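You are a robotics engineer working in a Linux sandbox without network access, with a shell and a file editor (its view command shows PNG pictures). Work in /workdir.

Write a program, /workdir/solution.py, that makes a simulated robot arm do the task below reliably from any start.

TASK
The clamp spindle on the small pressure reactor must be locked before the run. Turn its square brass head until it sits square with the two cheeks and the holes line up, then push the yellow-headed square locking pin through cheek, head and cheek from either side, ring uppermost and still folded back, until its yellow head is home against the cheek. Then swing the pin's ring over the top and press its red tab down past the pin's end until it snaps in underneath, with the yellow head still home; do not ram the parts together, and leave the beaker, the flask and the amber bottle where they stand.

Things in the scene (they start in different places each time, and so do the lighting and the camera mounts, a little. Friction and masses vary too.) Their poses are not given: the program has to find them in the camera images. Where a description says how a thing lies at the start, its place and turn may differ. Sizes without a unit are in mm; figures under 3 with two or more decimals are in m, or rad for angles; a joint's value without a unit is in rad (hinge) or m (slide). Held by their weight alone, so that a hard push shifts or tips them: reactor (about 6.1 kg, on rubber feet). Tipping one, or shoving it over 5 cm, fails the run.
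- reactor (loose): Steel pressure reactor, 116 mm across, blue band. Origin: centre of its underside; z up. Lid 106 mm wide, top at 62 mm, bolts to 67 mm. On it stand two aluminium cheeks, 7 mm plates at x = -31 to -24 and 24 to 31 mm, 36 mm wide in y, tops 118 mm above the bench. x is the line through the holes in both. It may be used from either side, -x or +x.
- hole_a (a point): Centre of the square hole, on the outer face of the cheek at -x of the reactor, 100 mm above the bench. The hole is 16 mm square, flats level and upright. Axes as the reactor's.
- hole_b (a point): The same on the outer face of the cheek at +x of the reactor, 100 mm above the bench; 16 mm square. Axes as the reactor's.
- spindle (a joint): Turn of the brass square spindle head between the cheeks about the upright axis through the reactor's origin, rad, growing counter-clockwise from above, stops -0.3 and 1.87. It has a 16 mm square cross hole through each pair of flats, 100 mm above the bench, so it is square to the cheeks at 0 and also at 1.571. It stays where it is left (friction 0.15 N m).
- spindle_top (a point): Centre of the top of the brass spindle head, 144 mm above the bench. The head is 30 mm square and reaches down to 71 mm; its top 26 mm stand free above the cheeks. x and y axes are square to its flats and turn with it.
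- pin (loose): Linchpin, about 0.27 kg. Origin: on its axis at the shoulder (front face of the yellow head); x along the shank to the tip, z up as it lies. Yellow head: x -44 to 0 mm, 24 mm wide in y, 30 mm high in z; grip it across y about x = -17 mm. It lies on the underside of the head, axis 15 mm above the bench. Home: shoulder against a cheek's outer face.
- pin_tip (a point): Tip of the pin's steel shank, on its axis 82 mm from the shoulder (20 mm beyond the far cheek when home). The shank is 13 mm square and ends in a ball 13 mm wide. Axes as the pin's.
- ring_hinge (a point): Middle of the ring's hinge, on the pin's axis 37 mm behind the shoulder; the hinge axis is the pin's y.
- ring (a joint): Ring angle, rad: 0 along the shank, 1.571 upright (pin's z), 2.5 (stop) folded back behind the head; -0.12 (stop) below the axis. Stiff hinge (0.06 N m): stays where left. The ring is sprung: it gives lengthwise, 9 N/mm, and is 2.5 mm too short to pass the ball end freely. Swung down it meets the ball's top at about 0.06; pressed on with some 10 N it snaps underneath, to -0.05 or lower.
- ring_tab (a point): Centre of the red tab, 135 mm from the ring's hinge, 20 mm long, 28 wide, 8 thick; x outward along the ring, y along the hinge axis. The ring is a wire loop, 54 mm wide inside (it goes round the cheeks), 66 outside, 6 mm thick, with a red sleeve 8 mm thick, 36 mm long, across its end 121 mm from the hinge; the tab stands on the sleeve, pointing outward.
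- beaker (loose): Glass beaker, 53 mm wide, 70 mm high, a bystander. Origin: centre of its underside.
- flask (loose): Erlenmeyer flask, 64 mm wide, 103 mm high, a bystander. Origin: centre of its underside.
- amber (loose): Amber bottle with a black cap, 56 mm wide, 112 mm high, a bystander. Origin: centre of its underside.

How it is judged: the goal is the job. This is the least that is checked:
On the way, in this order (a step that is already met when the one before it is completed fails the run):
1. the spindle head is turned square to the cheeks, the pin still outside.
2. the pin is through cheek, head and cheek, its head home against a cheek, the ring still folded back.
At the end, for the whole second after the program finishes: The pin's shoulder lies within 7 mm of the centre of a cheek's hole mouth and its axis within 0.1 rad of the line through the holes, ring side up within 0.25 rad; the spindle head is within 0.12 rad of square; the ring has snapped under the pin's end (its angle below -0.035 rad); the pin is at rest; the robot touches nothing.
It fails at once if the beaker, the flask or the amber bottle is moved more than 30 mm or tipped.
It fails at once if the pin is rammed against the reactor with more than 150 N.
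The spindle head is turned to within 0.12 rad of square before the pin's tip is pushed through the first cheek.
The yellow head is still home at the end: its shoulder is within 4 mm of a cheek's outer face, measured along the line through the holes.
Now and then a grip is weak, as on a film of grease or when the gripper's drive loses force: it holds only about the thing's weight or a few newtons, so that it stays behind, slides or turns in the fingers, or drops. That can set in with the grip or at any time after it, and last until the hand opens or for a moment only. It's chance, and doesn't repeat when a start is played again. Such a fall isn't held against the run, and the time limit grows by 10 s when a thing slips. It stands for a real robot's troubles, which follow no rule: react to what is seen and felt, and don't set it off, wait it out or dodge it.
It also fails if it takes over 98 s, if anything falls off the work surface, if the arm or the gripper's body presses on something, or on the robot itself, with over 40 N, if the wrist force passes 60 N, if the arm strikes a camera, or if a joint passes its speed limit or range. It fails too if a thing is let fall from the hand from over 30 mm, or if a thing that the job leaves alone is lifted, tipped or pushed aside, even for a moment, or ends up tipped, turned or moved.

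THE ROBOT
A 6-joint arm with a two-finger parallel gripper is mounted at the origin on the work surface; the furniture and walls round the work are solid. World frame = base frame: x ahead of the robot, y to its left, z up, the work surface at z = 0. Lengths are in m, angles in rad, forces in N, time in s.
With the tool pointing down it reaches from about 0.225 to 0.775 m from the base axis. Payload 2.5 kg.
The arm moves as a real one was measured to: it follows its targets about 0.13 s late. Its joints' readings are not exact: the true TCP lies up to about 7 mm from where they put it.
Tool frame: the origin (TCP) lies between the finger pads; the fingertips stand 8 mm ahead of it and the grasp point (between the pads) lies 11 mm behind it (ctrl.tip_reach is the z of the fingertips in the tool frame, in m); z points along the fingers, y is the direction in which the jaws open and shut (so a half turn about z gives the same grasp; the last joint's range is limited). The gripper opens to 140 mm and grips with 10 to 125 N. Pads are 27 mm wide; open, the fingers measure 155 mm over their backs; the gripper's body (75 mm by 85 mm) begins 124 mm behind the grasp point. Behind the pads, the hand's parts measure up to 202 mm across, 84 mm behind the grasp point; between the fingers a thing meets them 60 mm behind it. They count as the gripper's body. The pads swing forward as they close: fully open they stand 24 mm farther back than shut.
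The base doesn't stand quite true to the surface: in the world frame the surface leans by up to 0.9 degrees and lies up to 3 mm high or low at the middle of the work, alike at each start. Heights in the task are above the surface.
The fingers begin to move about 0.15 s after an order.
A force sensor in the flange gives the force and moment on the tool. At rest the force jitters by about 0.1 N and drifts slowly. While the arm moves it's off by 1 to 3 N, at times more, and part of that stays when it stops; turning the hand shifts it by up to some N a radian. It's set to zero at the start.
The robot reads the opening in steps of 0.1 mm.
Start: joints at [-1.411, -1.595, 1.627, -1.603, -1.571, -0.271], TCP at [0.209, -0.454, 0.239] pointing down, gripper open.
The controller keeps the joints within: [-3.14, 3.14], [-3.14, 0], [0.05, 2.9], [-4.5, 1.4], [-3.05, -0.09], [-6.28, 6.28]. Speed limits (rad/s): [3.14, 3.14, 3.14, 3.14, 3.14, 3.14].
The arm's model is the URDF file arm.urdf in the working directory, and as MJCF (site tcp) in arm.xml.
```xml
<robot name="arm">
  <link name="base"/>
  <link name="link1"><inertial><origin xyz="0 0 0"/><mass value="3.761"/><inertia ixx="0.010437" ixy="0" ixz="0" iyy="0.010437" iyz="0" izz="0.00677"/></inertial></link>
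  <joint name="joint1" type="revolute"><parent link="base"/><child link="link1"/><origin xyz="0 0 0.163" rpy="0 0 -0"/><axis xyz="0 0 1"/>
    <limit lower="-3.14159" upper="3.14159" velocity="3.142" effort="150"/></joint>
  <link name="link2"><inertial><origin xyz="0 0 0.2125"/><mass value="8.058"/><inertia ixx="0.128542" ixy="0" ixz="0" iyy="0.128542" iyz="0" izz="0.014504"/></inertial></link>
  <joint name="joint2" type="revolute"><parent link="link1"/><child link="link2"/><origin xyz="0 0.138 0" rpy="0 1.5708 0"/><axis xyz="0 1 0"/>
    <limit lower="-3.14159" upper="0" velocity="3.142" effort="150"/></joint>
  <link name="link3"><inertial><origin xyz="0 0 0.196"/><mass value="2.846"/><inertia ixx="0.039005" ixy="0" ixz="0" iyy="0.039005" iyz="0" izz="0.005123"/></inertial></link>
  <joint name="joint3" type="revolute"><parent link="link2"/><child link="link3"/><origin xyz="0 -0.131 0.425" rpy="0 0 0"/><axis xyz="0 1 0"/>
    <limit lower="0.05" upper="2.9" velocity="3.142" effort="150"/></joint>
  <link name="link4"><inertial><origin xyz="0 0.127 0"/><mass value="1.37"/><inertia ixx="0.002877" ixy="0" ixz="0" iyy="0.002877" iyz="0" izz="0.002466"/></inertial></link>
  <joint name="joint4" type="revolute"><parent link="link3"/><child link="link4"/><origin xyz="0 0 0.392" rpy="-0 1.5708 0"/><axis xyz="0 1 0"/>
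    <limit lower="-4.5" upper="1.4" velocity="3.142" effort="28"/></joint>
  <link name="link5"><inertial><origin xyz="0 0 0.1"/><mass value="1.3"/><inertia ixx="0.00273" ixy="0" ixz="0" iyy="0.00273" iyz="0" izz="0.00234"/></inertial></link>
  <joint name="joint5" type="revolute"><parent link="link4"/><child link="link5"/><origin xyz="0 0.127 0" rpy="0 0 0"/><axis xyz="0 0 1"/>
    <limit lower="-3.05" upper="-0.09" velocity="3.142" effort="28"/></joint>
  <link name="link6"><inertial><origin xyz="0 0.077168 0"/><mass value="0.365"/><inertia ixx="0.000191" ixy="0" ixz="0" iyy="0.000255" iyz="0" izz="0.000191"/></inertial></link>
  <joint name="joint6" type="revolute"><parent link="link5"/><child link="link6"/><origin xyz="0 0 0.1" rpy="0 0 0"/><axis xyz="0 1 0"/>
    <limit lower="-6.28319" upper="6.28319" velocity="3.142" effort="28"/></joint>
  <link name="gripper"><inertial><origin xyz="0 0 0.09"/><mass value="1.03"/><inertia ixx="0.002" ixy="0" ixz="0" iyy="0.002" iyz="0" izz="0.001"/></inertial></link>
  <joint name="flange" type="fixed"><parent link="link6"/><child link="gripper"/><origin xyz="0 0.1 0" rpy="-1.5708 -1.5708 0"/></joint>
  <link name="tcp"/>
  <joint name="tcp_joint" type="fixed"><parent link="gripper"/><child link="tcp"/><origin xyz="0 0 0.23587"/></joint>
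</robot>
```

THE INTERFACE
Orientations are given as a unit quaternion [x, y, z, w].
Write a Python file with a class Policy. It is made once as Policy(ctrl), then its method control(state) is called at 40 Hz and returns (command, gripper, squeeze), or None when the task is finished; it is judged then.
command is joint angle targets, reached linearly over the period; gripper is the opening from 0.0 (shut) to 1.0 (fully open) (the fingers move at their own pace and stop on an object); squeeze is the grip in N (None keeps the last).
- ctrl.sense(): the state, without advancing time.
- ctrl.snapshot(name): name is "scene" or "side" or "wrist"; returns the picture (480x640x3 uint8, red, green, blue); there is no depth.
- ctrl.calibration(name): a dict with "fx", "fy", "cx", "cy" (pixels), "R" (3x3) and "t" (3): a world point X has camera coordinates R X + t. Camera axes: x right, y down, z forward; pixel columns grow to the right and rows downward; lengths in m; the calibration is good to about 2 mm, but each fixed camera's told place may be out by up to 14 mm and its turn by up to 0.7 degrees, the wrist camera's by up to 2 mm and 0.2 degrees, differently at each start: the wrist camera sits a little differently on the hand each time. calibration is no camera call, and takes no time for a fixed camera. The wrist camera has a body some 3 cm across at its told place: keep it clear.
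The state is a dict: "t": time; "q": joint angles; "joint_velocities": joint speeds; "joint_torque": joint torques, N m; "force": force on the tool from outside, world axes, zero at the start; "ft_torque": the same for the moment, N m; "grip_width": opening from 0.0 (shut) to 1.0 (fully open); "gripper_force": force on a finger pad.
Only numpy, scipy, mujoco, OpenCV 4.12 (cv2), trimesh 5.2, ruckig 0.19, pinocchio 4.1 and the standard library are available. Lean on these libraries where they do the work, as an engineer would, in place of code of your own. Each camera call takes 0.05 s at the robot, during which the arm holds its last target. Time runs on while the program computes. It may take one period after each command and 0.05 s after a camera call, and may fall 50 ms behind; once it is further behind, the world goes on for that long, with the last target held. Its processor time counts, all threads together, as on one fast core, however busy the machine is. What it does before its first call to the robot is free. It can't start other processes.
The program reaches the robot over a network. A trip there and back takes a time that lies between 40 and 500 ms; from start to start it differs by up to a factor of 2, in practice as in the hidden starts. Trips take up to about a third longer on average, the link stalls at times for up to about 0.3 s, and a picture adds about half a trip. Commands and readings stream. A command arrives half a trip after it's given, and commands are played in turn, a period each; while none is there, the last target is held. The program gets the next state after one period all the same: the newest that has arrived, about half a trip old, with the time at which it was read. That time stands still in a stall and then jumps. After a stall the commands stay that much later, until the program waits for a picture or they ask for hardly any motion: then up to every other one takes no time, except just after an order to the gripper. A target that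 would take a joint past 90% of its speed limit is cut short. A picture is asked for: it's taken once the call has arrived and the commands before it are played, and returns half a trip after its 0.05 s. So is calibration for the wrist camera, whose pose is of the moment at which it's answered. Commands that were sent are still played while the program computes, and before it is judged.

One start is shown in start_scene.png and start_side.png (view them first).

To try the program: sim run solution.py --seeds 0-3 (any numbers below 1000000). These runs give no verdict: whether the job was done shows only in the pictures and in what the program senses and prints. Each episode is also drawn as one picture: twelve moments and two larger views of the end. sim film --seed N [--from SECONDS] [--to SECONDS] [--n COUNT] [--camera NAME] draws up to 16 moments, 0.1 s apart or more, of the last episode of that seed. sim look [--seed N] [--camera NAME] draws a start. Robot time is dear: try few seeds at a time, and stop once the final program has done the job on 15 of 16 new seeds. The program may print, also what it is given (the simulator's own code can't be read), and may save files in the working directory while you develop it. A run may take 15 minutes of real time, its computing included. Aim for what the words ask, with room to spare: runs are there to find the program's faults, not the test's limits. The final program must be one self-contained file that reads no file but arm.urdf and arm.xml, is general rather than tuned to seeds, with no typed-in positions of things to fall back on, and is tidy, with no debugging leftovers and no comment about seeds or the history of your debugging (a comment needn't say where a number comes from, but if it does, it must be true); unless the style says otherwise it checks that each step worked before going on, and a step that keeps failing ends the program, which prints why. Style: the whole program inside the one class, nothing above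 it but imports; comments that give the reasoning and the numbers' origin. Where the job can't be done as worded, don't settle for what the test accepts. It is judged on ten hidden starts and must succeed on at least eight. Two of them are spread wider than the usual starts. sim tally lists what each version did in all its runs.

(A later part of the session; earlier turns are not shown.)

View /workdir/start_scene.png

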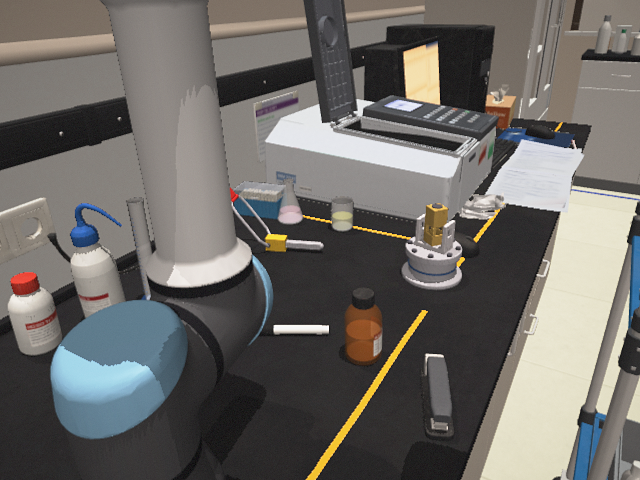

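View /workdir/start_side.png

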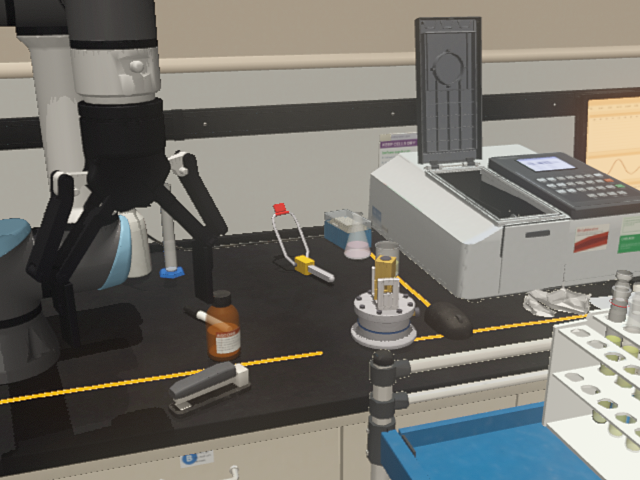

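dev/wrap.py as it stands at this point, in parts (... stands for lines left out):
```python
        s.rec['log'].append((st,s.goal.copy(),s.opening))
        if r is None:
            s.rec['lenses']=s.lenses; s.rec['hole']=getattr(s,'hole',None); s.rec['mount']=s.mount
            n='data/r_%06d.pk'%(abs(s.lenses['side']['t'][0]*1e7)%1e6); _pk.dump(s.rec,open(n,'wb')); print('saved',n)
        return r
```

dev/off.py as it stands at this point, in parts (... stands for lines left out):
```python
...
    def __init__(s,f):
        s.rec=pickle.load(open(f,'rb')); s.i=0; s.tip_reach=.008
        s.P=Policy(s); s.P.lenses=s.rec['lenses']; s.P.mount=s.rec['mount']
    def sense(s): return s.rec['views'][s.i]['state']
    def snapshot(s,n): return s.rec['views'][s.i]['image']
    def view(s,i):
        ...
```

```bash
cd /workdir; cat > dev/drop.py <<'E'
import mujoco,numpy as np
from scipy.spatial.transform import Rotation as R
w=[(0,16),(24,30),(96,30),(115,26),(121,18)]
caps=''.join(f'<geom type="capsule" size=".003" mass=".003" fromto="{a[0]/1e3} {s*a[1]/1e3} 0 {b[0]/1e3} {s*b[1]/1e3} 0"/>' for s in(-1,1) for a,b in zip(w,w[1:]))
m=mujoco.MjModel.from_xml_string(f'''<mujoco><compiler angle="radian"/><option timestep=".001"/><default><geom friction=".6" solref=".005 1"/></default><worldbody><geom type="plane" size="1 1 1"/>
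<body pos="0 0 0"><geom type="cylinder" size=".058 .0055" pos="0 0 .0055"/><geom type="cylinder" size=".053 .031" pos="0 0 .031"/><geom type="box" size=".0035 .018 .028" pos="-.0275 0 .09"/></body>
<body><freejoint/><geom type="box" size=".022 .012 .015" pos="-.022 0 0" mass=".185"/><geom type="box" size=".0378 .0065 .0065" pos=".0378 0 0" mass=".055"/><geom size=".0065" pos=".0755 0 0" mass=".003"/>
<body pos="-.037 0 0"><joint axis="0 -1 0" range="-.12 2.5" frictionloss=".06" armature="1e-5"/>{caps}<geom type="box" size=".01 .014 .004" pos=".135 0 0" mass=".004"/></body></body></worldbody></mujoco>''')
d=mujoco.MjData(m); r=np.random.default_rng(0)
for name,x,z,v in(('still over lid',-.121,.1,0),('carry .12 m/s',-.25,.125,.12),('carry .25 m/s',-.25,.125,.25),('low .25 m/s',-.25,.04,.25)):
    out=[]
    for k in range(60):
        mujoco.mj_resetData(m,d); q=R.from_euler('yx',[r.normal(0,.25),r.normal(0,.02)]).as_quat()
        d.qpos[:]=[x,0,z-.02*(z>.05),q[3],*q[:3],r.uniform(2.1,2.5)]; a=r.uniform(0,6.28); d.qvel[:3]=v*np.cos(a),v*np.sin(a),-.2; d.qvel[3:6]=r.normal(0,[.3,2,.3])
        mujoco.mj_step(m,d,2000); out.append([*R.from_quat(d.qpos[[4,5,6,3]]).as_euler('ZYX')[1:],d.qpos[7]])
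    o=np.array(out); s=np.abs(o[:,1])>.5; print(name,'rolled',s.mean(),'pitch',np.percentile(o[~s,0],[0,25,75,100]).round(2),'ring',np.percentile(o[:,2],[0,10,50]).round(2),o[s][:4].round(2).tolist())
E
python dev/drop.py
```

```text
still over lid rolled 0.016666666666666666 pitch [-1.22 -0.49 -0.47  0.  ] ring [1.88 2.5  2.5 ] [[0.11, -1.17, 1.88]]
carry .12 m/s rolled 0.0 pitch [0. 0. 0. 0.] ring [1.57 1.94 2.5 ] []
carry .25 m/s rolled 0.0 pitch [-1.03  0.    0.    0.  ] ring [1.58 1.95 2.5 ] []
low .25 m/s rolled 0.0 pitch [0. 0. 0. 0.] ring [1.85 2.21 2.5 ] []
```

```bash
cd /workdir; cp solution.py dev/v1.py; cat > solution.py <<'E'
import itertools
from types import SimpleNamespace

import cv2
import mujoco
import numpy as np
from ruckig import InputParameter, Ruckig, Trajectory
from scipy.ndimage import map_coordinates
from scipy.optimize import least_squares
from scipy.spatial.transform import Rotation


class Policy:
    """Squares the spindle, pushes the linchpin home and snaps its ring shut.

    The job is a generator that yields once per control period. The fixed cameras only say where to look. Everything
    that is touched is measured with the wrist camera, by fitting the outline of a model to the edges in the picture:
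    the arm's 7 mm error is then nearly the same in the measurement and in the move, and cancels.
    Poses are 4x4 matrices in the world frame. Lengths are in m, except in the models, which are written in mm.
    """

    DT = 0.025       # control period
    STROKE = 0.140   # full opening of the jaws

    # From the task's description.
    HOLE_HEIGHT = 0.100
    CHEEK = 0.031    # reactor axis to a cheek's outer face
    SHANK = 0.082    # shoulder to tip
    HINGE = -0.037   # along the pin, from the shoulder
    GRIP = -0.017    # likewise; leaves the 27 mm pads 3 mm from both the shoulder and the hinge
    RING_STOP = 2.5

    NARROW = 0.042   # jaws round the 24 mm head: 9 mm to spare on each side, and the hand stays slim
    SQUEEZE = 45.0   # N on the 2.7 N pin; it then holds without turning
    CLEAR = 0.180    # TCP height at which the fingers pass over everything; the spindle, at 144 mm, is the tallest
    SAFE_DEPTH = 0.024   # the spindle's hole begins 16 mm in; 8 mm further, the holes carry the pin by themselves
    HOME_GAP = 0.002     # half of what the task allows

    DOWN = np.diag([1.0, -1.0, -1.0, 1.0])   # the tool pointing down, its x (the camera's side) along a frame's x
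    DARK, METAL, YELLOW, RED = np.vstack([np.zeros(3), np.eye(3)])   # colour classes, as weights on a view's channels

    class Failed(Exception):
        """A step cannot be done; the program ends."""

    class Regrip(Exception):
        """The grip on the pin is no good; the pin is to be set down and taken again."""

    def __init__(self, ctrl):
        cv2.setNumThreads(1)
        self.arm = mujoco.MjModel.from_xml_path("arm.xml")
        self.arm_data = mujoco.MjData(self.arm)
        self.shapes = self.build_shapes()
        self.ctrl = ctrl
        self.state = ctrl.sense()
        self.lenses = {name: ctrl.calibration(name) for name in ("scene", "side", "wrist")}
        self.q = np.array(self.state["q"])
        self.goal = self.tool_pose(self.q)
        self.mount = np.linalg.inv(self.goal) @ self.told_pose("wrist")
        self.opening, self.squeeze = self.STROKE, self.SQUEEZE
        self.image_shift = {}            # fixed cameras: pixels by which the told calibration is out
        self.obstacles = np.zeros((0, 2))
        self.reactor = self.pin = None
        self.hole = None                 # mouth of the hole in use, x pointing into it
        self.held = None                 # the pin's pose in the tool frame
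        self.watch_grip = False
        self.steps = self.job()

    def control(self, state):
        self.state = state
        try:
            # A sound grip keeps the pad force within a few percent of the squeeze; a weak one was seen to halve it.
            if self.watch_grip and state["gripper_force"] < 0.8 * self.SQUEEZE:
                self.watch_grip = False
                self.steps.throw(self.Regrip("the grip went weak"))
            else:
                next(self.steps)
        except StopIteration:
            return None
        except self.Failed as reason:
            self.report(f"giving up: {reason}")
            return None
        return self.q, self.opening / self.STROKE, self.squeeze

    def report(self, message):
        print(f"{self.state['t']:5.1f} s: {message}")

    # ---------------------------------------------------------------- the job

    def job(self):
        self.calibrate_wrist()
        yield from self.find_reactor()
        yield from self.square_spindle()
        yield from self.seat_pin()
        yield from self.close_ring()

    def find_reactor(self):
        """Tries the likeliest yellow patches of the fixed cameras as the brass head, and checks from close by."""
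        fixed = [self.picture("side"), self.picture("scene")]
        guesses = []
        for ray in itertools.chain(*(self.yellow_rays(view) for view in fixed)):
            foot = self.at_height(ray, 0.122) * (1, 1, 0)   # the middle of the brass that shows above the cheeks
            if self.near_work(foot):
                turns = [self.thing("reactor", self.frame(foot, yaw), np.pi / 4) for yaw in np.arange(6) * np.pi / 6]
                guesses.append(self.likeliest(fixed, turns))
        for guess in sorted(guesses, key=lambda g: -g.quality)[:3]:
            stand = self.facing(guess.pose, self.goal[:3, 0])
            yield from self.move(stand @ self.frame((-0.06, 0.02, 0.22)) @ self.DOWN)
            top = yield from self.look()
            turns = [self.thing("reactor", guess.pose @ self.frame(yaw=a), guess.angle) for a in np.arange(-3, 4) * np.pi / 28]
            reactor = self.fit_reactor([top], self.shift_onto(top, turns, 45))
            if reactor.quality < 0.5:
                continue
            # The eight bolts fix the turn only up to 45 degrees. The cheeks settle it, but they show against the lid
            # only from the side.
            yield from self.move(stand @ self.frame((-0.09, 0.02, 0.19), pitch=-0.4) @ self.DOWN)
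            slant = yield from self.look()
            turns = [self.thing("reactor", reactor.pose @ self.frame(yaw=a), reactor.angle - a) for a in np.arange(4) * np.pi / 4]
            self.reactor = self.fit_reactor([top, slant], self.likeliest([*fixed, slant], turns))
            self.image_shift = {view.name: self.match(view, self.reactor, 25)[1] for view in fixed}
            self.note_obstacles(slant, [self.reactor])
            return
        raise self.Failed("the reactor was not found in the pictures")

    def square_spindle(self):
        """Turns the head the short way, which always lies within its stops."""
        stand = self.facing(self.reactor.pose, self.goal[:3, 0])
        for turns_left in range(4, -1, -1):
            error = (self.reactor.angle + np.pi / 4) % (np.pi / 2) - np.pi / 4
            if abs(error) < 0.035:   # takes up a third of the 3 mm play over the head's 30 mm
                self.report(f"spindle square to {error:.3f} rad")
                return
            if not turns_left:
                raise self.Failed(f"the spindle stays {error:.2f} rad out of square")
            self.opening = 0.055
            yield from self.move(stand @ self.frame((0, 0, self.CLEAR), error) @ self.DOWN)
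            yield from self.fingers(0.055)
            # The fingertips stop 6 mm above the cheeks.
            if (yield from self.move(stand @ self.frame((0, 0, 0.132), error) @ self.DOWN, speed=0.06, limit=15)):
                yield from self.fingers(0.0, 25)   # 0.15 N m over the pads' width needs 6 N
                yield from self.move(stand @ self.frame((0, 0, 0.132)) @ self.DOWN, turn=0.7, limit=30, give=np.diag([1, 1, 0]))
                yield from self.settle()
                yield from self.fingers(0.055)
            yield from self.move(stand @ self.frame((0, 0, self.CLEAR)) @ self.DOWN)
            views = yield from self.look_from(stand, (0, 0, self.CLEAR), (-0.072, 0.02, self.CLEAR))
            self.reactor = self.fit_reactor(views, self.reactor)
            stand = self.facing(self.reactor.pose, stand[:3, 0])

    def seat_pin(self):
        """Takes the pin from wherever it is, on the bench or part of the way in, until it is seen to be home."""
        yield from self.find_pin()
        rest = self.pin.pose
        for _ in range(6):
            try:
                yield from self.grip_pin()
                if not self.threaded(self.pin.pose):
                    yield from self.carry_pin()
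                yield from self.insert_pin()
            except self.Regrip as reason:
                self.report(f"{reason}; taking the pin again")
                self.watch_grip = False
                yield from self.set_down(rest)
            yield from self.release()
            yield from self.find_pin(self.pin)
            if self.threaded(self.pin.pose) and self.gap() < self.HOME_GAP:
                self.report(f"pin home to {self.gap() * 1000:.1f} mm, ring at {self.pin.angle:.2f} rad")
                return
        raise self.Failed("the pin could not be pushed home")

    def find_pin(self, expected=None):
        """Measures the pin where it is expected, or else where the fixed cameras show it."""
        guesses = [expected] if expected else self.search_pin([self.picture("side"), self.picture("scene")])
        for attempt in range(3):
            if not guesses:
                break
            guess = guesses.pop(0)
            # Two pictures along the pin, from above its ring: one has all of it, and the pair gives its height.
            z = max(self.CLEAR, self.corners(guess)[:, 2].max() + 0.015)
            places = (self.GRIP, -0.085) if guess.angle > 1 else (0.09, 0.01)
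            level = self.frame(guess.pose[:3, 3] * (1, 1, 0), self.heading(guess.pose))
            spots = sorted(((x, 0, z) for x in places), key=lambda s: np.linalg.norm(level @ (*s, 1) - self.goal[:, 3]))
            yield from self.move(self.frame((0, 0, max(0, z - self.goal[2, 3]))) @ self.goal)
            views = yield from self.look_from(level, *spots)
            pin = self.fit_pin(views, guess)
            if pin.quality < 0.45:
                views += [self.picture("side"), self.picture("scene")]
                guesses = self.search_pin(views)[attempt:]
                pin = max([pin, *(self.fit_pin(views[:2], g) for g in guesses)], key=lambda p: p.quality)
            if pin.quality >= 0.45:
                self.pin = pin
                self.note_obstacles(views[0], [self.reactor, pin])
                return
        raise self.Failed("the pin was not found in the pictures")

    def grip_pin(self):
        up = self.pin.pose[:3, 2]
        if abs(self.pin.pose[2, 1]) > 0.5 or up[2] < 0.2:
            raise self.Failed("the pin has come to lie on its side or back, where the hand cannot take it")
        if self.pin.angle < 1.7:
            raise self.Failed("the ring has been knocked forward and is in the hand's way")
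        # A fallen pin may lean on the lid or on its ring. The hand follows up to 0.6 rad, which keeps it off the bench.
        pitch = -np.arcsin(self.pin.pose[2, 0])
        askew = np.clip(pitch, -0.6, 0.6) - pitch
        grasp = self.pin.pose @ self.frame((self.GRIP, 0, -0.001), pitch=askew) @ self.DOWN   # tips 6 mm above the bench
        self.opening = self.NARROW
        yield from self.move(grasp @ self.frame((0, 0, -0.14)))
        yield from self.fingers(self.NARROW)
        yield from self.move(grasp @ self.frame((0, 0, -0.035)))
        self.held = None
        if not (yield from self.move(grasp, speed=0.05, limit=12)):
            raise self.Regrip("the fingers met something on the way down")
        for _ in range(3):
            yield from self.fingers(0.0, self.SQUEEZE)
            self.grip_view = yield from self.look()
            if not 0.020 < self.width() < 0.026:
                raise self.Regrip("the jaws did not close on the head")
            if self.state["gripper_force"] > 0.8 * self.SQUEEZE:
                break
            self.report("the grip is weak; closing again")
            yield from self.fingers(self.NARROW)
        else:
            raise self.Regrip("the grip stays weak")
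        self.held, self.watch_grip = np.linalg.inv(grasp) @ self.pin.pose, True
        if abs(askew) > 0.05:
            raise self.Regrip("the pin leans too far to be gripped square")

    def carry_pin(self):
        """Brings the tip to 8 mm before the hole and measures the hole again from there."""
        if self.hole is None:
            self.hole = self.choose_side()
        yield from self.carry(self.hole @ self.frame((-self.SHANK - 0.008, 0, 0)))
        view = yield from self.look()
        # The head stays put in the picture, within 1 pixel, unless it has slid.
        if np.abs(self.head_rows(view) - self.head_rows(self.grip_view)).max() > 4:
            raise self.Regrip("the pin has slid in the fingers")
        in_hand = self.thing("pin", self.tool_pose(self.state["q"]) @ self.held, self.pin.angle)
        self.update_reactor([view], [in_hand], [0.002] * 3 + [0, 0, 0.005, 0])

    def insert_pin(self):
        """Pushes along the holes and gives way across them; the ball finds the mouth."""
        to_hand = np.linalg.inv(self.held)
        across = self.hole[:3, 1:3] @ self.hole[:3, 1:3].T
        depth = self.depth(self.goal @ self.held)
        yield from self.move(self.hole @ self.frame((depth - self.SHANK, 0, 0)) @ to_hand, speed=0.02, turn=0.3, limit=20)
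        zero = self.state["force"].copy()
        # Slowly into the first cheek, and slowly for the last 4 mm. The goal lies 4 mm beyond home, so that the push
        # ends on the shoulder's contact; with the link's delay that comes to some 15 N.
        for goal, speed, limit in ((0.008, 0.012, 15), (self.SHANK - 0.004, 0.02, 15), (self.SHANK + 0.004, 0.006, 10)):
            travel = goal - self.depth(self.goal @ self.held)
            pose = self.frame(travel * self.hole[:3, 0]) @ self.goal
            if travel > 0 and not (yield from self.move(pose, speed=speed, limit=limit, give=across, zero=zero)):
                break
        depth = self.depth(self.goal @ self.held)
        if depth < self.SHANK - 0.004:
            raise self.Regrip(f"the pin is blocked {depth * 1000:.0f} mm in")

    def set_down(self, rest):
        """Lays a pin that is still in the fingers back where it lay at first, unless the holes carry it."""
        if self.held is None:
            return
        pose = self.goal @ self.held
        at_hole = self.threaded(pose, -0.01)
        if self.threaded(pose, self.SAFE_DEPTH):
            return
        self.squeeze = 100.0   # more squeeze is all that can help a slippery grip on the way
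        if at_hole:
            back = (self.depth(pose) + 0.01) * self.hole[:3, 0]
            yield from self.move(self.frame(-back) @ self.goal, speed=0.06, limit=30)
        if self.width() > 0.008:
            above = self.frame((0, 0, 0.025)) @ rest   # it may hang 20 mm lower than it was gripped
            if np.linalg.norm((pose - rest)[:2, 3]) > 0.01:
                yield from self.carry(above)
            elif pose[2, 3] > above[2, 3]:
                yield from self.move(above @ np.linalg.inv(self.held))
        if self.width() > 0.008:
            self.squeeze = 20.0   # light enough for the bench to turn it level again
            yield from self.move(rest @ np.linalg.inv(self.held), speed=0.02, limit=12)

    def release(self):
        self.watch_grip = False
        yield from self.settle()
        if self.held is not None:
            self.pin.pose, self.held = self.tool_pose(self.state["q"]) @ self.held, None
        yield from self.fingers(self.NARROW)
        yield from self.move(self.goal @ self.frame((0, 0, -0.12)))

    def carry(self, pose):
        """Takes the held pin up, across and down to a pose."""
        start = self.goal @ self.held
        # With its axis at 130 mm the pin clears the 112 mm bottle; it goes over the spindle only if it has to pass near.
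        ends = np.array([(p @ (x, 0, 0, 1))[:2] for p in (start, pose) for x in (-0.15, self.SHANK)], np.float32)
        distance = -cv2.pointPolygonTest(cv2.convexHull(ends), self.reactor.pose[:2, 3].tolist(), True)
        height = 0.130 if distance > 0.036 else self.CLEAR
        # A pin that leans on the lid is drawn back as it is levelled, so that its tip keeps off the cheek.
        back = self.SHANK * (1 - start[2, 2]) * 2
        up, over = (self.frame((*p[:2, 3], height), self.heading(p)) for p in (start, pose))
        to_hand = np.linalg.inv(self.held)
        yield from self.follow([p @ to_hand for p in (up @ self.frame((-back, 0, 0)), over, pose)], speed=0.22, rounding=0.025)

    def choose_side(self):
        """The side that needs the least turning, unless it is out of reach or something stands behind it."""
        def cost(hole):
            farthest = [np.hypot(*(hole @ (x, 0, 0, 1))[:2]) for x in (-0.18, 0.11)]   # the ends of the ring's swing
            local = (self.obstacles - hole[:2, 3]) @ hole[:2, :2]
            blocked = ((np.abs(local[:, 0] + 0.095) < 0.045) & (np.abs(local[:, 1]) < 0.01)).sum() > 10
            return 8 * (min(farthest) < 0.225 or max(farthest) > 0.775) + 4 * blocked - hole[:3, 0] @ self.pin.pose[:3, 0]
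        return min((self.mouth(sign * self.reactor.pose[:3, 0]) for sign in (1, -1)), key=cost)

    def close_ring(self):
        """Pushes the ring over with the shut fingers. That needs no grip, and every part of the push drives the pin home."""
        for attempt in range(4):
            self.opening = 0.0
            if self.pin.angle > -0.06:
                start, end = self.pin.angle + 0.15, -0.135 - 0.015 * attempt   # a little past the ring's stop
                yield from self.approach(self.pusher(start))
                if start > 0.16:
                    yield from self.follow([self.pusher(a) for a in np.linspace(start, 0.16, 60)], speed=0.1, limit=15)
                yield from self.follow([self.pusher(a) for a in np.linspace(min(start, 0.16), end, 10)], speed=0.016, limit=25)
                yield from self.settle()
                self.pin.angle = -0.11
            else:
                # With the ring shut, the back of the yellow head is free to be pushed on.
                behind = self.hole @ self.frame((-0.044 - 0.0135 - self.gap() - 0.005, 0, 0.003)) @ self.DOWN
                yield from self.approach(behind)
                yield from self.move(behind @ self.frame((self.gap() + 0.008, 0, 0)), speed=0.006, limit=8)
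                yield from self.move(behind, speed=0.03)
            yield from self.find_pin(self.pin)
            if not self.threaded(self.pin.pose):
                raise self.Failed("the pin has come out of the holes")
            self.report(f"ring at {self.pin.angle:.3f} rad, pin home to {self.gap() * 1000:.1f} mm")
            if self.pin.angle <= -0.06 and self.gap() < self.HOME_GAP:
                return
        raise self.Failed("the ring does not snap shut with the head home")

    def approach(self, pose):
        """Comes down on a pose from above the ring, with the fingers shut."""
        over = self.frame((0, 0, max(self.goal[2, 3] - pose[2, 3], 0.03))) @ pose
        yield from self.follow([self.frame((0, 0, over[2, 3] - self.goal[2, 3])) @ self.goal, over], rounding=0.02)
        yield from self.fingers(0.0, 30)
        yield from self.move(self.frame((0, 0, 0.015)) @ pose, speed=0.2)
        if not (yield from self.move(pose, speed=0.05, limit=12)):
            raise self.Failed("the fingers met something beside the ring")

    def pusher(self, angle):
        """The tool's pose, pointing down, when its fingers hold the ring at an angle. The tab is 8 mm thick and spans
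        125 to 145 mm from the hinge; x and z are those of the fingertips' leading edge."""
        c, s = np.cos(angle), np.sin(angle)
        if angle > np.pi / 2:
            # The tab's end bears on the fingers' side. They rise faster than it does, so friction lifts and cannot jam.
            overlap = np.interp(angle, (np.pi / 2, self.RING_STOP), (0.011, 0.018))
            x, z = 0.145 * c - 0.004 * s, 0.145 * s + 0.004 * c - overlap
        else:
            # The edge bears on the tab's back, then slides out beyond it: the 27 mm tips keep clear of the ball, and
            # drag the pin homeward while the ring stretches.
            r = np.interp(angle, (-0.13, 0.15, 0.6), (0.157, 0.152, 0.134))
            x, z = r * c - 0.004 * s, min(r, 0.145 if angle > 0 else 0.130) * s + 0.004 * c
        return self.hole @ self.frame((self.HINGE - self.gap() + x - 0.0135, 0, z + self.ctrl.tip_reach)) @ self.DOWN

    # ---------------------------------------------------------------- geometry

    @staticmethod
    def frame(position=(0, 0, 0), yaw=0.0, pitch=0.0):
        pose = np.eye(4)
        pose[:3, :3] = Rotation.from_euler("ZY", (yaw, pitch)).as_matrix()
        pose[:3, 3] = position
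        return pose

    @staticmethod
    def heading(pose):
        return np.arctan2(pose[1, 0], pose[0, 0])

    def facing(self, pose, direction):
        return pose if pose[:3, 0] @ direction > 0 else pose @ self.frame(yaw=np.pi)

    def mouth(self, direction):
        return self.facing(self.reactor.pose, direction) @ self.frame((-self.CHEEK, 0, self.HOLE_HEIGHT))

    def depth(self, pin_pose):
        """How far the tip is into the first cheek."""
        return (np.linalg.inv(self.hole) @ pin_pose @ (self.SHANK, 0, 0, 1))[0]

    def threaded(self, pin_pose, depth=0.003):
        if self.hole is None:
            return False
        tip = np.linalg.inv(self.hole) @ pin_pose @ (self.SHANK, 0, 0, 1)
        return depth < tip[0] < self.SHANK + 0.01 and np.hypot(*tip[1:3]) < 0.012

    def gap(self):
        """From the shoulder to the cheek."""
        return -(np.linalg.inv(self.hole) @ self.pin.pose)[0, 3]

    @staticmethod
    def near_work(point):
        """Within the arm's reach, ahead of it."""
        return point[0] > 0 and 0.225 < np.hypot(*point[:2]) < 0.775

    # ---------------------------------------------------------------- motion

    def tool_pose(self, q):
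        self.arm_data.qpos[:] = q
        mujoco.mj_kinematics(self.arm, self.arm_data)
        pose = np.eye(4)
        pose[:3, :3] = self.arm_data.site_xmat[0].reshape(3, 3)
        pose[:3, 3] = self.arm_data.site_xpos[0]
        return pose

    def aim(self, pose):
        """Sets the joint targets for a pose near the last one, by Newton's method."""
        q, jacobian = self.q.copy(), np.zeros((6, 6))
        for _ in range(10):
            now = self.tool_pose(q)
            error = np.r_[pose[:3, 3] - now[:3, 3], Rotation.from_matrix(pose[:3, :3] @ now[:3, :3].T).as_rotvec()]
            if np.abs(error).max() < 1e-5:
                break
            mujoco.mj_comPos(self.arm, self.arm_data)
            mujoco.mj_jacSite(self.arm, self.arm_data, jacobian[:3], jacobian[3:], 0)
            q += np.linalg.solve(jacobian, error)
        low, high = self.arm.jnt_range.T
        if np.abs(error).max() > 1e-4 or (q < low).any() or (q > high).any():
            raise self.Failed(f"the arm cannot reach {pose[:3, 3].round(3)}")
        self.q, self.goal = q, pose

    @staticmethod
    def between(a, b, part):
        pose = a + part * (b - a)
        turn = Rotation.from_matrix(b[:3, :3] @ a[:3, :3].T).as_rotvec()
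        pose[:3, :3] = Rotation.from_rotvec(part * turn).as_matrix() @ a[:3, :3]
        return pose

    def round_corners(self, poses, size):
        """Replaces each corner of a path by a quadratic Bezier curve that begins at most `size` before it."""
        path = [poses[0]]
        for before, corner, after in zip(poses, poses[1:], poses[2:]):
            a, b = (self.between(corner, p, min(0.5, size / (np.linalg.norm((p - corner)[:3, 3]) + 1e-9))) for p in (before, after))
            path += [self.between(self.between(a, corner, u), self.between(corner, b, u), u) for u in np.linspace(0, 1, 7)]
        return [*path, poses[-1]]

    def move(self, pose, **how):
        return (yield from self.follow([pose], **how))

    def follow(self, poses, speed=0.3, turn=1.3, rounding=0.0, limit=None, give=None, zero=None):
        """Moves the tool through poses. Stops and returns False if the force changes from `zero` by more than `limit`.
        `give` projects the force on the directions in which the tool gives way."""
        path = [self.goal, *poses]
        path = self.round_corners(path, rounding) if rounding else path
        # The path's parameter is the time it would take at full speed; ruckig eases it in and out over 0.4 s.
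        spans = [max(np.linalg.norm((b - a)[:3, 3]) / speed, Rotation.from_matrix(b[:3, :3] @ a[:3, :3].T).magnitude() / turn, 1e-6)
                 for a, b in itertools.pairwise(path)]
        ends = np.cumsum(spans)
        request, profile = InputParameter(1), Trajectory(1)
        request.target_position = [ends[-1]]
        request.max_velocity, request.max_acceleration, request.max_jerk = [1.0], [4.0], [30.0]
        Ruckig(1).calculate(request, profile)
        zero = self.state["force"].copy() if zero is None else zero
        t, waited, given = 0.0, 0.0, np.zeros(3)
        while t < profile.duration:
            now, force = self.tool_pose(self.state["q"]), self.state["force"] - zero
            if limit and (np.linalg.norm(force) > limit or waited > 1.5):
                self.aim(now)
                return False
            # The arm was measured to yield 1 mm to 5 to 12 N. A target that keeps within 0.35 s of travel of the last
            # reading therefore bounds the force, even while the link stalls.
            if limit and np.linalg.norm((self.goal - now)[:3, 3]) > max(0.35 * speed, 0.004):
                waited += self.DT
            else:
                t, waited = min(t + self.DT, profile.duration), 0.0
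            if give is not None:
                # Forces under 2 N may be the sensor's error. 0.2 mm/s per N is stable at 12 N/mm and a 0.4 s delay.
                side = give @ force
                given += side * max(0, 1 - 2 / (np.linalg.norm(side) + 1e-9)) * 2e-4 * self.DT
            s = profile.at_time(t)[0][0]
            k = min(np.searchsorted(ends, s), len(ends) - 1)
            pose = self.between(path[k], path[k + 1], 1 - (ends[k] - s) / spans[k])
            pose[:3, 3] += given
            self.aim(pose)
            yield
        return True

    def settle(self):
        """Waits until the arm is still: at its target, or, held off it by a contact, for 0.6 s."""
        start = self.state["t"]
        while self.state["t"] < start + 1.5:
            yield
            still = np.abs(self.state["joint_velocities"]).max() < 0.006
            if still and (np.abs(self.state["q"] - self.q).max() < 3e-4 or self.state["t"] > start + 0.6):
                return

    def width(self):
        return self.state["grip_width"] * self.STROKE

    def fingers(self, opening, squeeze=None):
        """Waits until the jaws are at an opening or have stopped on something. They may take 1 s to start after a stall."""
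        self.opening, self.squeeze = opening, squeeze or self.squeeze
        last, deadline = self.width(), self.state["t"] + 1.2
        while abs(self.width() - opening) > 0.0015 and self.state["t"] < deadline:
            yield
            if abs(self.width() - last) > 0.002:
                last, deadline = self.width(), self.state["t"] + 0.2

    # ---------------------------------------------------------------- models

    @staticmethod
    def hull_of_balls(radius, centres, points=50):
        """Points of a convex solid, from mm: balls at the centres, each covered by a Fibonacci spiral."""
        z = 1 - (2 * np.arange(points) + 1) / points
        a = np.arange(points) * np.pi * (3 - np.sqrt(5))
        ball = np.c_[np.sqrt(1 - z * z) * np.cos(a), np.sqrt(1 - z * z) * np.sin(a), z]
        return np.vstack([ball * radius * (1 + 1.5 / points) + c for c in centres]) / 1000   # chords cut the ball a little

    def box(self, x, y, z, rounding=0.0):
        centres = itertools.product(*[(min(span) + rounding, max(span) - rounding) for span in (x, y, z)])
        return self.hull_of_balls(rounding, centres, 30 if rounding else 1)

    @staticmethod
    def cylinder(radius, z, x=0, y=0, sides=24):
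        angles = np.arange(sides) * 2 * np.pi / sides
        return np.array([(x + radius * np.cos(a), y + radius * np.sin(a), h) for h in z for a in angles]) / 1000

    @staticmethod
    def shape(fixed, hinged=(), pivot=(0, 0, 0), axis=(0, 0, 1)):
        """Joins convex solids, each (points, colour, layer). Higher layers hide lower ones in a view from above."""
        solids = [*fixed, *hinged]
        bounds = np.cumsum([0] + [len(s[0]) for s in solids])
        return SimpleNamespace(points=np.vstack([s[0] for s in solids]), first_hinged=bounds[len(fixed)],
                               solids=[(a, b, *s[1:]) for a, b, s in zip(bounds, bounds[1:], solids)],
                               pivot=np.array(pivot), axis=np.array(axis))

    def build_shapes(self):
        """Sizes that the task gives are used as given. The bolt circle, the disc on the spindle, the flanges' thickness,
        the rounding of edges, the ring's bends and the fingertips were measured in wrist camera pictures."""
        box, cylinder = self.box, self.cylinder
        bolts = [(45.7 * np.cos(a), 45.7 * np.sin(a)) for a in (np.arange(8) + 0.5) * np.pi / 4]
        reactor = [(cylinder(58, (0, 11), sides=48), self.METAL, 0),
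                   (cylinder(46, (11, 50)), self.METAL, 0),
                   (cylinder(53, (50, 62), sides=48), self.METAL, 0),
                   *[(cylinder(4.7, (62, 67), x, y, 16), self.DARK, 1) for x, y in bolts],
                   *[(box((24 * s, 31 * s), (-18, 18), (62, 118)), self.METAL, 3) for s in (-1, 1)],
                   (cylinder(9.7, (144, 146)), self.DARK, 4)]
        spindle = [(box((-15, 15), (-15, 15), (71, 144), 1), self.YELLOW, 3)]
        pin = [(box((-44, 0), (-12, 12), (-15, 15), 1.8), self.YELLOW, 3),
               (box((-1, 76.5), (-6.5, 6.5), (-6.5, 6.5), 1), self.METAL, 2),
               (self.hull_of_balls(6.5, [(75.5, 0, 0)], 150), self.METAL, 3)]
        ring = [(box((125 - 37, 145 - 37), (-14, 14), (-4, 4), 1), self.RED, 3),
                (cylinder(4, (-18, 18), 121 - 37)[:, (0, 2, 1)], self.RED, 3)]
        bends = [(0, 16), (24, 30), (96, 30), (115, 26), (121, 18)]
        for s, ends in itertools.product((-1, 1), itertools.pairwise(bends)):
            ring.append((self.hull_of_balls(3, [(r - 37, s * y, 0) for r, y in ends]), self.METAL, 3))
        fingertips = [(box((-13, 13), (70 * s, 76.7 * s), (-50, -16)), -self.METAL, 0) for s in (-1, 1)]   # dark on light
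        return {"reactor": self.shape(reactor, spindle), "pin": self.shape(pin, ring, (self.HINGE, 0, 0), (0, -1, 0)),
                "fingertips": self.shape(fingertips)}

    def thing(self, name, pose, angle=0.0):
        """A model at a pose, with its joint (spindle or ring) at an angle."""
        return SimpleNamespace(name=name, shape=self.shapes[name], pose=pose, angle=angle, quality=0.0)

    @staticmethod
    def corners(thing):
        shape = thing.shape
        points = shape.points.copy()
        hinge = Rotation.from_rotvec(shape.axis * thing.angle).as_matrix()
        points[shape.first_hinged:] = (points[shape.first_hinged:] - shape.pivot) @ hinge.T + shape.pivot
        return points @ thing.pose[:3, :3].T + thing.pose[:3, 3]

    # ---------------------------------------------------------------- pictures

    def told_pose(self, name):
        pose = np.eye(4)
        pose[:3, :3], pose[:3, 3] = self.lenses[name]["R"], self.lenses[name]["t"]
        return np.linalg.inv(pose)

    def calibrate_wrist(self):
        """Takes out the 2 mm error of the camera's mount: at the start the open fingertips show against the floor."""
        tips = self.fit([self.picture("wrist")], self.thing("fingertips", self.goal), [0.002] * 3 + [0, 0, 0.003, 0])
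        if tips.quality > 0.15:   # under half of their outline has a light background
            self.mount = np.linalg.inv(tips.pose) @ self.told_pose("wrist")

    def picture(self, name):
        """A view: the camera's geometry, and three channels that say how light, how yellow and how red a pixel is."""
        r, g, b = cv2.split(self.ctrl.snapshot(name).astype(np.float32))
        self.state = self.ctrl.sense()
        colours = cv2.merge([np.minimum(g, b), np.maximum(np.minimum(r, g) - b, 0), np.maximum(r - 1.5 * g, 0)])
        lens = self.lenses[name]
        pose = self.tool_pose(self.state["q"]) @ self.mount if name == "wrist" else self.told_pose(name)
        focal = np.array([lens["fx"], lens["fy"]])
        return SimpleNamespace(name=name, colours=colours, pose=pose, focal=focal,
                               centre=np.array([lens["cx"], lens["cy"]]) + self.image_shift.get(name, 0),
                               scale=focal[0] * -pose[2, 2] / pose[2, 3])   # pixels per m on the bench, mid-picture

    def look(self):
        yield from self.settle()
        return self.picture("wrist")

    def look_from(self, origin, *places):
        """Wrist pictures with the jaws out of the way. The hand does not turn between them, so the mount's error is the
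        same in all."""
        self.opening, views = self.STROKE, []
        for place in places:
            yield from self.move(origin @ self.frame(place) @ self.DOWN)
            yield from self.fingers(self.STROKE)
            views.append((yield from self.look()))
        return views

    @staticmethod
    def project(view, points):
        local = (points - view.pose[:3, 3]) @ view.pose[:3, :3]
        return local[..., :2] / np.maximum(local[..., 2:], 0.02) * view.focal + view.centre

    @staticmethod
    def rays(view, pixels):
        """Rows of origin and unit direction."""
        directions = np.c_[(pixels - view.centre) / view.focal, np.ones(len(pixels))] @ view.pose[:3, :3].T
        return np.c_[np.tile(view.pose[:3, 3], (len(pixels), 1)), directions / np.linalg.norm(directions, axis=1, keepdims=True)]

    @staticmethod
    def at_height(rays, z):
        return rays[..., :3] + rays[..., 3:] * (z - rays[..., 2:3]) / np.minimum(rays[..., 5:], -1e-3)

    @staticmethod
    def kernel(view, size):
        return np.ones((max(1, round(size * view.scale)) | 1,) * 2, np.uint8)

    @staticmethod
    def mask(view, colour):
        """Yellow and red read over 90 even in the arm's shadow, and grey things under 40."""
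        strength = view.colours @ colour
        return ((strength > 50) & (strength > 0.7 * view.colours.max(axis=2))).astype(np.uint8)

    def yellow_patches(self, view):
        """Without the yellow tape on the bench, which is 10 mm wide."""
        return cv2.morphologyEx(self.mask(view, self.YELLOW), cv2.MORPH_OPEN, self.kernel(view, 0.014))

    def yellow_rays(self, view, patches=None):
        patches = self.yellow_patches(view) if patches is None else patches
        return self.rays(view, cv2.connectedComponentsWithStats(patches)[3][1:])

    def head_rows(self, view):
        """First and last picture row of the yellow head between the fingers."""
        pose = self.tool_pose(self.state["q"]) @ self.held
        x, y = np.rint(self.project(SimpleNamespace(pose=self.tool_pose(self.state["q"]) @ self.mount, focal=view.focal, centre=view.centre),
                                    (pose @ (-0.022, 0, 0.015, 1))[:3])).astype(int)
        _, labels, boxes, _ = cv2.connectedComponentsWithStats(self.mask(view, self.YELLOW))
        return np.cumsum(boxes[labels[y, x], (cv2.CC_STAT_TOP, cv2.CC_STAT_HEIGHT)])

    def note_obstacles(self, view, known):
        """Remembers where light or coloured things over 28 mm wide stand on the black bench: that is the bystanders, but
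        not the tape or a pen."""
        standing = (view.colours.sum(axis=2) > 2 * np.median(view.colours[..., 0]) + 30) & (self.paint(view, known)[0] == 0)
        standing = cv2.morphologyEx(standing.astype(np.uint8), cv2.MORPH_OPEN, self.kernel(view, 0.028))
        pixels = np.argwhere(standing[::3, ::3])[:, ::-1] * 3
        self.obstacles = np.vstack([self.obstacles, self.at_height(self.rays(view, pixels), 0.02)[:, :2]])

    # ---------------------------------------------------------------- rough poses

    def paint(self, view, things):
        """Draws the solids back to front. Returns a picture of their numbers, the colour of each number, and the solids."""
        solids = []
        for thing in things:
            points = self.corners(thing)
            pixels = self.project(view, points)
            for a, b, colour, layer in thing.shape.solids:
                hull = a + cv2.convexHull(pixels[a:b].astype(np.float32), returnPoints=False)[:, 0]
                distance = np.linalg.norm(points[a:b].mean(axis=0) - view.pose[:3, 3])
                solids.append(SimpleNamespace(hull=hull, outline=pixels[hull], colour=colour, order=(layer, -distance)))
        labels = np.zeros(view.colours.shape[:2], np.uint8)
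        for k, solid in sorted(enumerate(solids, 1), key=lambda s: s[1].order):
            cv2.fillConvexPoly(labels, np.rint(solid.outline * 16).astype(np.int32), k, shift=4)
        return labels, np.array([self.DARK] + [s.colour for s in solids], np.float32), solids

    def match(self, view, thing, reach):
        """Best correlation of the painted thing with the picture within `reach` pixels, and the shift that gives it."""
        labels, palette, _ = self.paint(view, [thing])
        x, y, w, h = cv2.boundingRect(cv2.dilate(labels, np.ones((7, 7), np.uint8)))
        if min(w, h) < 20:
            return 0.0, np.zeros(2)
        rows = np.clip(np.arange(y - reach, y + h + reach), 0, labels.shape[0] - 1)
        columns = np.clip(np.arange(x - reach, x + w + reach), 0, labels.shape[1] - 1)
        window = np.minimum(view.colours[np.ix_(rows, columns)], 120)   # lit and shaded metal count alike
        _, score, _, place = cv2.minMaxLoc(cv2.matchTemplate(window, palette[labels[y:y + h, x:x + w]], cv2.TM_CCOEFF_NORMED))
        return score, np.array(place, float) - reach

    def likeliest(self, views, things):
        for thing in things:
            thing.quality = sum(self.match(view, thing, 20)[0] for view in views)   # 20 pixels cover a fixed camera's error
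        return max(things, key=lambda t: t.quality)

    def shift_onto(self, view, things, reach):
        """The best matching of the things, slid over the bench to where it matches."""
        (_, shift), thing = max(((self.match(view, t, reach), t) for t in things), key=lambda m: m[0][0])
        middle = self.corners(thing).mean(axis=0)
        place = self.at_height(self.rays(view, self.project(view, middle[None]) + shift)[0], middle[2])
        return self.thing(thing.name, self.frame(place - middle) @ thing.pose, thing.angle)

    def probe_points(self, x):
        """Points of the pin (head, tab, 3 on the shank, 4 on the wire) for rows of head centre, yaw, pitch, roll, ring."""
        ring = np.array([(0.135, 0), (0.04, 0.03), (0.04, -0.03), (0.09, 0.03), (0.09, -0.03)])
        local = np.zeros((len(x), 9, 3))
        local[:, (0, 2, 3, 4), 0] = -0.022, 0.025, 0.05, 0.075
        local[:, (1, 5, 6, 7, 8)] = np.stack(np.broadcast_arrays(
            self.HINGE + ring[:, 0] * np.cos(x[:, 6:]), ring[:, 1], ring[:, 0] * np.sin(x[:, 6:])), axis=-1)
        return (local - local[:, :1]) @ Rotation.from_euler("ZYX", x[:, 3:6]).inv().as_matrix() + x[:, None, :3]

    def search_pin(self, views):
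        """Rough poses of the pin, best first. Every yellow patch is tried as its head, in every attitude, by how far
        points of the pin fall from pixels of their colour."""
        maps, rays = [], []
        for view in views:
            labels, palette, _ = self.paint(view, [self.reactor])
            brass = cv2.dilate((palette @ self.YELLOW)[labels], self.kernel(view, 0.012)) > 0
            head = np.where(brass, 0, self.yellow_patches(view))
            thin = cv2.morphologyEx(view.colours[..., 0], cv2.MORPH_TOPHAT, self.kernel(view, 0.03)) > 45
            maps.append([cv2.distanceTransform((m == 0).astype(np.uint8), cv2.DIST_L2, 3) / view.scale
                         for m in (head, self.mask(view, self.RED), thin)])
            rays.append(self.yellow_rays(view, head))

        def misfit(x):
            points, errors = self.probe_points(x), []
            for view, distances in zip(views, maps):
                pixels = self.project(view, points).T[::-1]
                for distance, which, weight in zip(distances, (slice(1), slice(1, 2), slice(2, 9)), (2, 2, 1)):
                    d = map_coordinates(distance, pixels[:, which], order=1, cval=1.0)
                    errors.append(weight * np.tanh(d / 0.015))   # a hidden point costs no more than one 15 mm out
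            return np.vstack([*errors, 0.5 * x[:, 4:6].T]).T   # in doubt, it lies flat

        # The head is on the bench, or, if it is higher, where the rays of two views meet.
        heads = [self.at_height(ray, 0.018) for ray in np.vstack(rays)]
        for a, b in (pair for two in itertools.combinations(rays, 2) for pair in itertools.product(*two)):
            along = np.linalg.lstsq(np.c_[a[3:], -b[3:]], b[:3] - a[:3])[0]
            p, q = a[:3] + along[0] * a[3:], b[:3] + along[1] * b[3:]
            if np.linalg.norm(p - q) < 0.012 and 0.03 < p[2] < 0.11:
                heads.append((p + q) / 2)
        attitudes = np.array(list(itertools.product(np.arange(48) * np.pi / 24, (0, -0.3, -0.6, -1.0), (0, -1.2, 1.2), (1.9, 2.2, 2.5))))
        starts = []
        for head in filter(self.near_work, heads):
            x = np.c_[np.tile(head, (len(attitudes), 1)), attitudes]
            costs = (misfit(x) ** 2).sum(axis=1)
            starts.append((costs.min(), x[costs.argmin()]))
        spread, found = np.array([0.015] * 3 + [0.3] * 4), []
        for _, x in sorted(starts, key=lambda s: s[0])[:4]:
            result = least_squares(lambda z: np.r_[misfit((x + z * spread)[None])[0], 0.3 * z], np.zeros(7), max_nfev=10)
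            x = x + result.x * spread
            pose = self.frame(x[:3])
            pose[:3, :3] = Rotation.from_euler("ZYX", x[3:6]).as_matrix()
            found.append((result.cost, self.thing("pin", pose @ self.frame((0.022, 0, 0)), x[6])))
        return [pin for _, pin in sorted(found, key=lambda f: f[0])]

    # ---------------------------------------------------------------- exact poses

    def fit_reactor(self, views, guess):
        turns = [self.thing("reactor", guess.pose, angle) for angle in np.arange(8) * np.pi / 16]
        return self.fit(views, self.shift_onto(views[0], turns, 8), [0.008] * 3 + [0.02, 0.02, 0.2, 0.3])

    def update_reactor(self, views, others, spread):
        reactor = self.fit(views, self.reactor, spread, others)
        if reactor.quality > 0.45:
            self.reactor, self.hole = reactor, None if self.hole is None else self.hole
            self.hole = self.mouth(self.hole[:3, 0])

    def fit_pin(self, views, guess):
        turns = [self.thing("pin", guess.pose @ self.frame(yaw=yaw), guess.angle) for yaw in (-0.08, 0, 0.08)]
        if self.threaded(guess.pose):
            self.update_reactor(views, [guess], [0.003] * 3 + [0, 0, 0.03, 0.03])
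            pin = self.fit(views, guess, [0.01, 0.002, 0.004, 0.05, 0.1, 0.03, 0.2], [self.reactor], (12, 8, 5, 3, 2))
        else:
            pin = self.fit(views, self.shift_onto(views[0], turns, 25), [0.01] * 3 + [0.2] * 4, [self.reactor], (12, 8, 5, 3, 2))
            # If it lies flat, it leans as the bench does, and that is better known from the reactor.
            local = np.linalg.inv(self.reactor.pose) @ pin.pose
            if local[2, 2] > np.cos(0.08) and abs(local[2, 3] - 0.015) < 0.008:
                flat = self.reactor.pose @ self.frame((*local[:2, 3], 0.015), self.heading(local))
                pin = self.fit(views, self.thing("pin", flat, pin.angle), [0.005] * 3 + [0, 0, 0.05, 0.1], [self.reactor])
        # The long edges also fit a pin that is wrongly placed along them, but its head and tab then miss their colours.
        for colour in (self.YELLOW, self.RED):
            hits = []
            for view in views:
                labels, palette, _ = self.paint(view, [pin, self.reactor])
                hits.extend(self.mask(view, colour)[((palette @ colour)[labels] > 0) & (labels <= len(pin.shape.solids))])
            pin.quality *= min(1.0, np.sum(hits) / (0.85 * len(hits) + 1))
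        return pin

    def edges(self, view, thing, others, reach):
        """Every 2 pixels along the thing's visible outlines, looks across them for the expected change of colour."""
        labels, palette, solids = self.paint(view, [thing, *others])
        samples = []   # rows of pixel, outward normal, the two corners, the part of the way between them, solid
        for k, solid in enumerate(solids[:len(thing.shape.solids)], 1):
            sides = np.roll(solid.outline, -1, axis=0) - solid.outline
            lengths = np.linalg.norm(sides, axis=1)
            ends = np.cumsum(lengths)
            along = np.arange(1, ends[-1], 2.0)
            i = np.searchsorted(ends, along)
            part = 1 - (ends[i] - along) / lengths[i]
            samples.append(np.c_[solid.outline[i] + part[:, None] * sides[i], sides[i, ::-1] * (1, -1) / lengths[i, None],
                                 solid.hull[i], np.roll(solid.hull, -1)[i], part, np.full(len(i), k)])
        samples = np.vstack(samples)
        samples = samples[((samples[:, :2] > 4) & (samples[:, :2] < np.array(labels.shape[::-1]) - 5)).all(axis=1)]
        inside, outside = (labels[tuple(np.rint(samples[:, :2] + d * samples[:, 2:4]).astype(int).T[::-1])] for d in (-1.5, 2))
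        contrast = palette[inside] - palette[outside]
        visible = (inside == samples[:, 7]) & contrast.any(axis=1)
        if not visible.any():
            return None
        samples, contrast = samples[visible], contrast[visible]
        pixels, normals = samples[:, :2], samples[:, 2:4]
        steps = np.arange(-reach - 1, reach + 1.1, 0.5)
        grid = (pixels[:, None] + steps[:, None] * normals[:, None]).astype(np.float32)
        profile = (cv2.remap(view.colours, grid, None, cv2.INTER_LINEAR, borderMode=cv2.BORDER_REPLICATE) * contrast[:, None]).sum(axis=2)
        drop, steps = profile[:, :-4] - profile[:, 4:], steps[2:-2]
        # The steepest drop, with a preference for near ones, placed between samples by a parabola.
        peak = np.clip((drop * np.exp(-0.5 * (steps / reach) ** 2)).argmax(axis=1), 1, len(steps) - 2)
        before, top, after = (drop[np.arange(len(peak)), peak + d] for d in (-1, 0, 1))
        found = (top > 20) & (top >= before) & (top >= after)
        offset = steps[peak] + 0.25 * (before - after) / np.minimum(before - 2 * top + after, -1e-6)
        return SimpleNamespace(view=view, expected=len(found), pixels=(pixels + offset[:, None] * normals)[found],
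                               normals=normals[found], ends=samples[found, 4:6].astype(int), part=samples[found, 6:7],
                               polarity=np.sign(contrast[found] @ (1, 2, 4)))

    def fit(self, views, guess, spread, others=(), reaches=(8, 5, 3, 2)):
        """Moves a model onto the edges, looking less far each round. `spread` is the doubt about the guess, along and
        about its own axes and in its joint; 0 holds a value. `others` may hide it. The result's quality is the share of
        its outline that has an edge within a pixel: 0.55 to 0.9 was seen for true poses."""
        spread = np.r_[spread, 0.3]   # the last unknown is how many pixels light things bleed into dark ones
        free = np.flatnonzero(spread)

        def unpack(z):
            x, step = np.zeros(8), np.eye(4)
            x[free] = z * spread[free]
            step[:3, :3], step[:3, 3] = Rotation.from_rotvec(x[3:6]).as_matrix(), x[:3]
            return self.thing(guess.name, guess.pose @ step, guess.angle + x[6]), x[7]

        def misfit(z):
            thing, bleed = unpack(z)
            points, errors = self.corners(thing), [np.zeros(0)]
            for o in outlines:
                pixels = self.project(o.view, points)
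                model = pixels[o.ends[:, 0]] * (1 - o.part) + pixels[o.ends[:, 1]] * o.part
                errors.append(((model - o.pixels) * o.normals).sum(axis=1) + bleed * o.polarity)
            return np.concatenate(errors)

        z = np.zeros(len(free))
        for reach in reaches:
            outlines = [o for view in views if (o := self.edges(view, unpack(z)[0], others, reach))]
            for scale in (reach / 2, reach / 4):
                weights = 1 / np.hypot(1, misfit(z) / scale)   # Cauchy weights: shadows' edges count little
                z = least_squares(lambda z: np.r_[weights * misfit(z), 0.5 * z], z, method="lm", ftol=0.01).x
        thing = unpack(z)[0]
        thing.quality = (np.abs(misfit(z)) < 1).sum() / max(sum(o.expected for o in outlines), 50)
        return thing
E
cat > dev/wrap.py <<'E'

import pickle as _pk
_Base=Policy
class Policy(_Base):
    def __init__(s,ctrl):
        np.set_printoptions(precision=3,suppress=True,linewidth=200)
        s.rec=dict(views=[],fits=[],log=[],notes=[])
        class C:
            tip_reach=ctrl.tip_reach; sense=staticmethod(lambda:ctrl.sense()); calibration=staticmethod(lambda n:ctrl.calibration(n))
            @staticmethod
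            def snapshot(n): s._img=ctrl.snapshot(n); return s._img
        super().__init__(C)
    def picture(s,name):
        v=super().picture(name); v.id=len(s.rec['views'])
        s.rec['views'].append(dict(name=name,image=s._img,pose=v.pose,focal=v.focal,centre=v.centre,t=s.state['t'],state=s.state)); return v
    def fit(s,views,guess,spread,others=(),*a,**k):
        r=super().fit(views,guess,spread,others,*a,**k); d=np.linalg.inv(guess.pose)@r.pose
        s.rec['fits'].append(dict(views=[v.id for v in views],name=r.name,pose=r.pose,angle=r.angle,gpose=guess.pose,gangle=guess.angle,spread=spread,others=[(o.name,o.pose,o.angle) for o in others]))
        print('%5.1f   #%d %s v%s q=%.2f at %s yaw %.3f tilt %s ang %.3f | d %s %s'%(s.state['t'],len(s.rec['fits'])-1,r.name[:4],[v.id for v in views],r.quality,(r.pose[:3,3]*1e3).round(1),s.heading(r.pose),r.pose[:2,2],r.angle,(d[:3,3]*1e3).round(1),Rotation.from_matrix(d[:3,:3]).as_rotvec()))
        return r
    def fit_pin(s,*a):
        r=super().fit_pin(*a); print('          pin quality %.2f'%r.quality); return r
    def head_rows(s,*a):
        r=super().head_rows(*a); print('          rows',r); return r
    def likeliest(s,views,things):
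        r=super().likeliest(views,things)
        if len(things)==4: print('          turns',np.array([t.quality for t in things]))
        return r
    def insert_pin(s):
        try: yield from super().insert_pin()
        finally: print('%5.1f   inserted: pin in hole frame'%s.state['t'],(np.linalg.inv(s.hole)@s.goal@s.held)[:3,3]*1e3,'F',s.hole[:3,:3].T@s.state['force'])
    def control(s,st):
        try: r=super().control(st)
        except Exception:
            import traceback; print(traceback.format_exc()); r=None
        s.rec['log'].append((st,s.goal.copy(),s.opening))
        if r is None:
            s.rec.update(lenses=s.lenses,hole=s.hole,mount=s.mount,obstacles=s.obstacles)
            n='data/r_%06d.pk'%(abs(s.lenses['side']['t'][0]*1e7)%1e6); _pk.dump(s.rec,open(n,'wb')); print('saved',n)
        return r
E
cat > dev/z.py <<'E'
sys_=__import__('sys'); sys_.path.insert(0,'dev')
import off; from off import *
Off.calibration=lambda s,n:s.rec['lenses'][n]
for f in ('ok1','slip0'):
    o=Off(f'data/{f}.pk'); P=o.P; P.reactor=o.thing(3); T=o.thing(5)
    for ids in ((7,8),(9,10),(9,10,7,8)):
        V=[o.view(i) for i in ids]; t0=time.time(); G=P.search_pin(V); print(f,ids,'%.2fs'%(time.time()-t0))
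        for g in G[:3]: print('   ',rel(T,g), 'q %.2f'%P.fit_pin([o.view(9),o.view(10)],g).quality)
E
sed -i 's/    def sense(s)/    def calibration(s,n): return s.rec["lenses"][n]\n    def sense(s)/' dev/off.py; OMP_NUM_THREADS=1 python dev/z.py
```

```text
ok1 (7, 8) 0.25s
    [-2.804 -1.326 -0.493 -0.002  0.025  0.     2.152] q 0.76
    [-11.756  -0.675  -2.524  -0.012  -0.043   0.018   1.914] q 0.76
    [331.439 -45.397  18.455   0.134  -1.04   -1.161   2.622] q 0.00
ok1 (9, 10) 0.12s
    [-0.429  0.329  0.549  0.002 -0.013 -0.002  2.2  ] q 0.75
    [-1.612  0.729  0.535  0.002 -0.013 -0.002  2.2  ] q 0.76
ok1 (9, 10, 7, 8) 0.46s
    [ 0.036 -1.278  1.012 -0.003  0.013  0.002  2.174] q 0.75
    [-0.855 -1.294  0.635 -0.     0.017 -0.     2.168] q 0.75
    [-2.804 -1.326 -0.493 -0.002  0.025  0.     2.152] q 0.76
slip0 (7, 8) 0.18s
    [-4.333  5.978 -0.217 -0.027 -0.015 -0.056  2.506] q 0.81
    [-8.137  3.544 -0.455 -0.062 -0.009 -0.079  2.505] q 0.81
slip0 (9, 10) 0.20s
    [-2.295 -0.381  0.296 -0.    -0.008 -0.025  2.5  ] q 0.81
    [-0.118 -0.236  0.229  0.001 -0.007 -0.023  2.498] q 0.81
    [134.782 208.554  -0.493  -1.181  -0.494   0.844   2.235] q 0.00
slip0 (9, 10, 7, 8) 0.38s
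    [ 1.915 -0.413 -1.174 -0.017  0.003 -0.021  2.472] q 0.81
    [ 1.627 -0.621 -1.723 -0.012  0.005 -0.026  2.471] q 0.81
    [ 0.926  2.543 -3.641 -0.008  0.012  0.002  2.455] q 0.81
```

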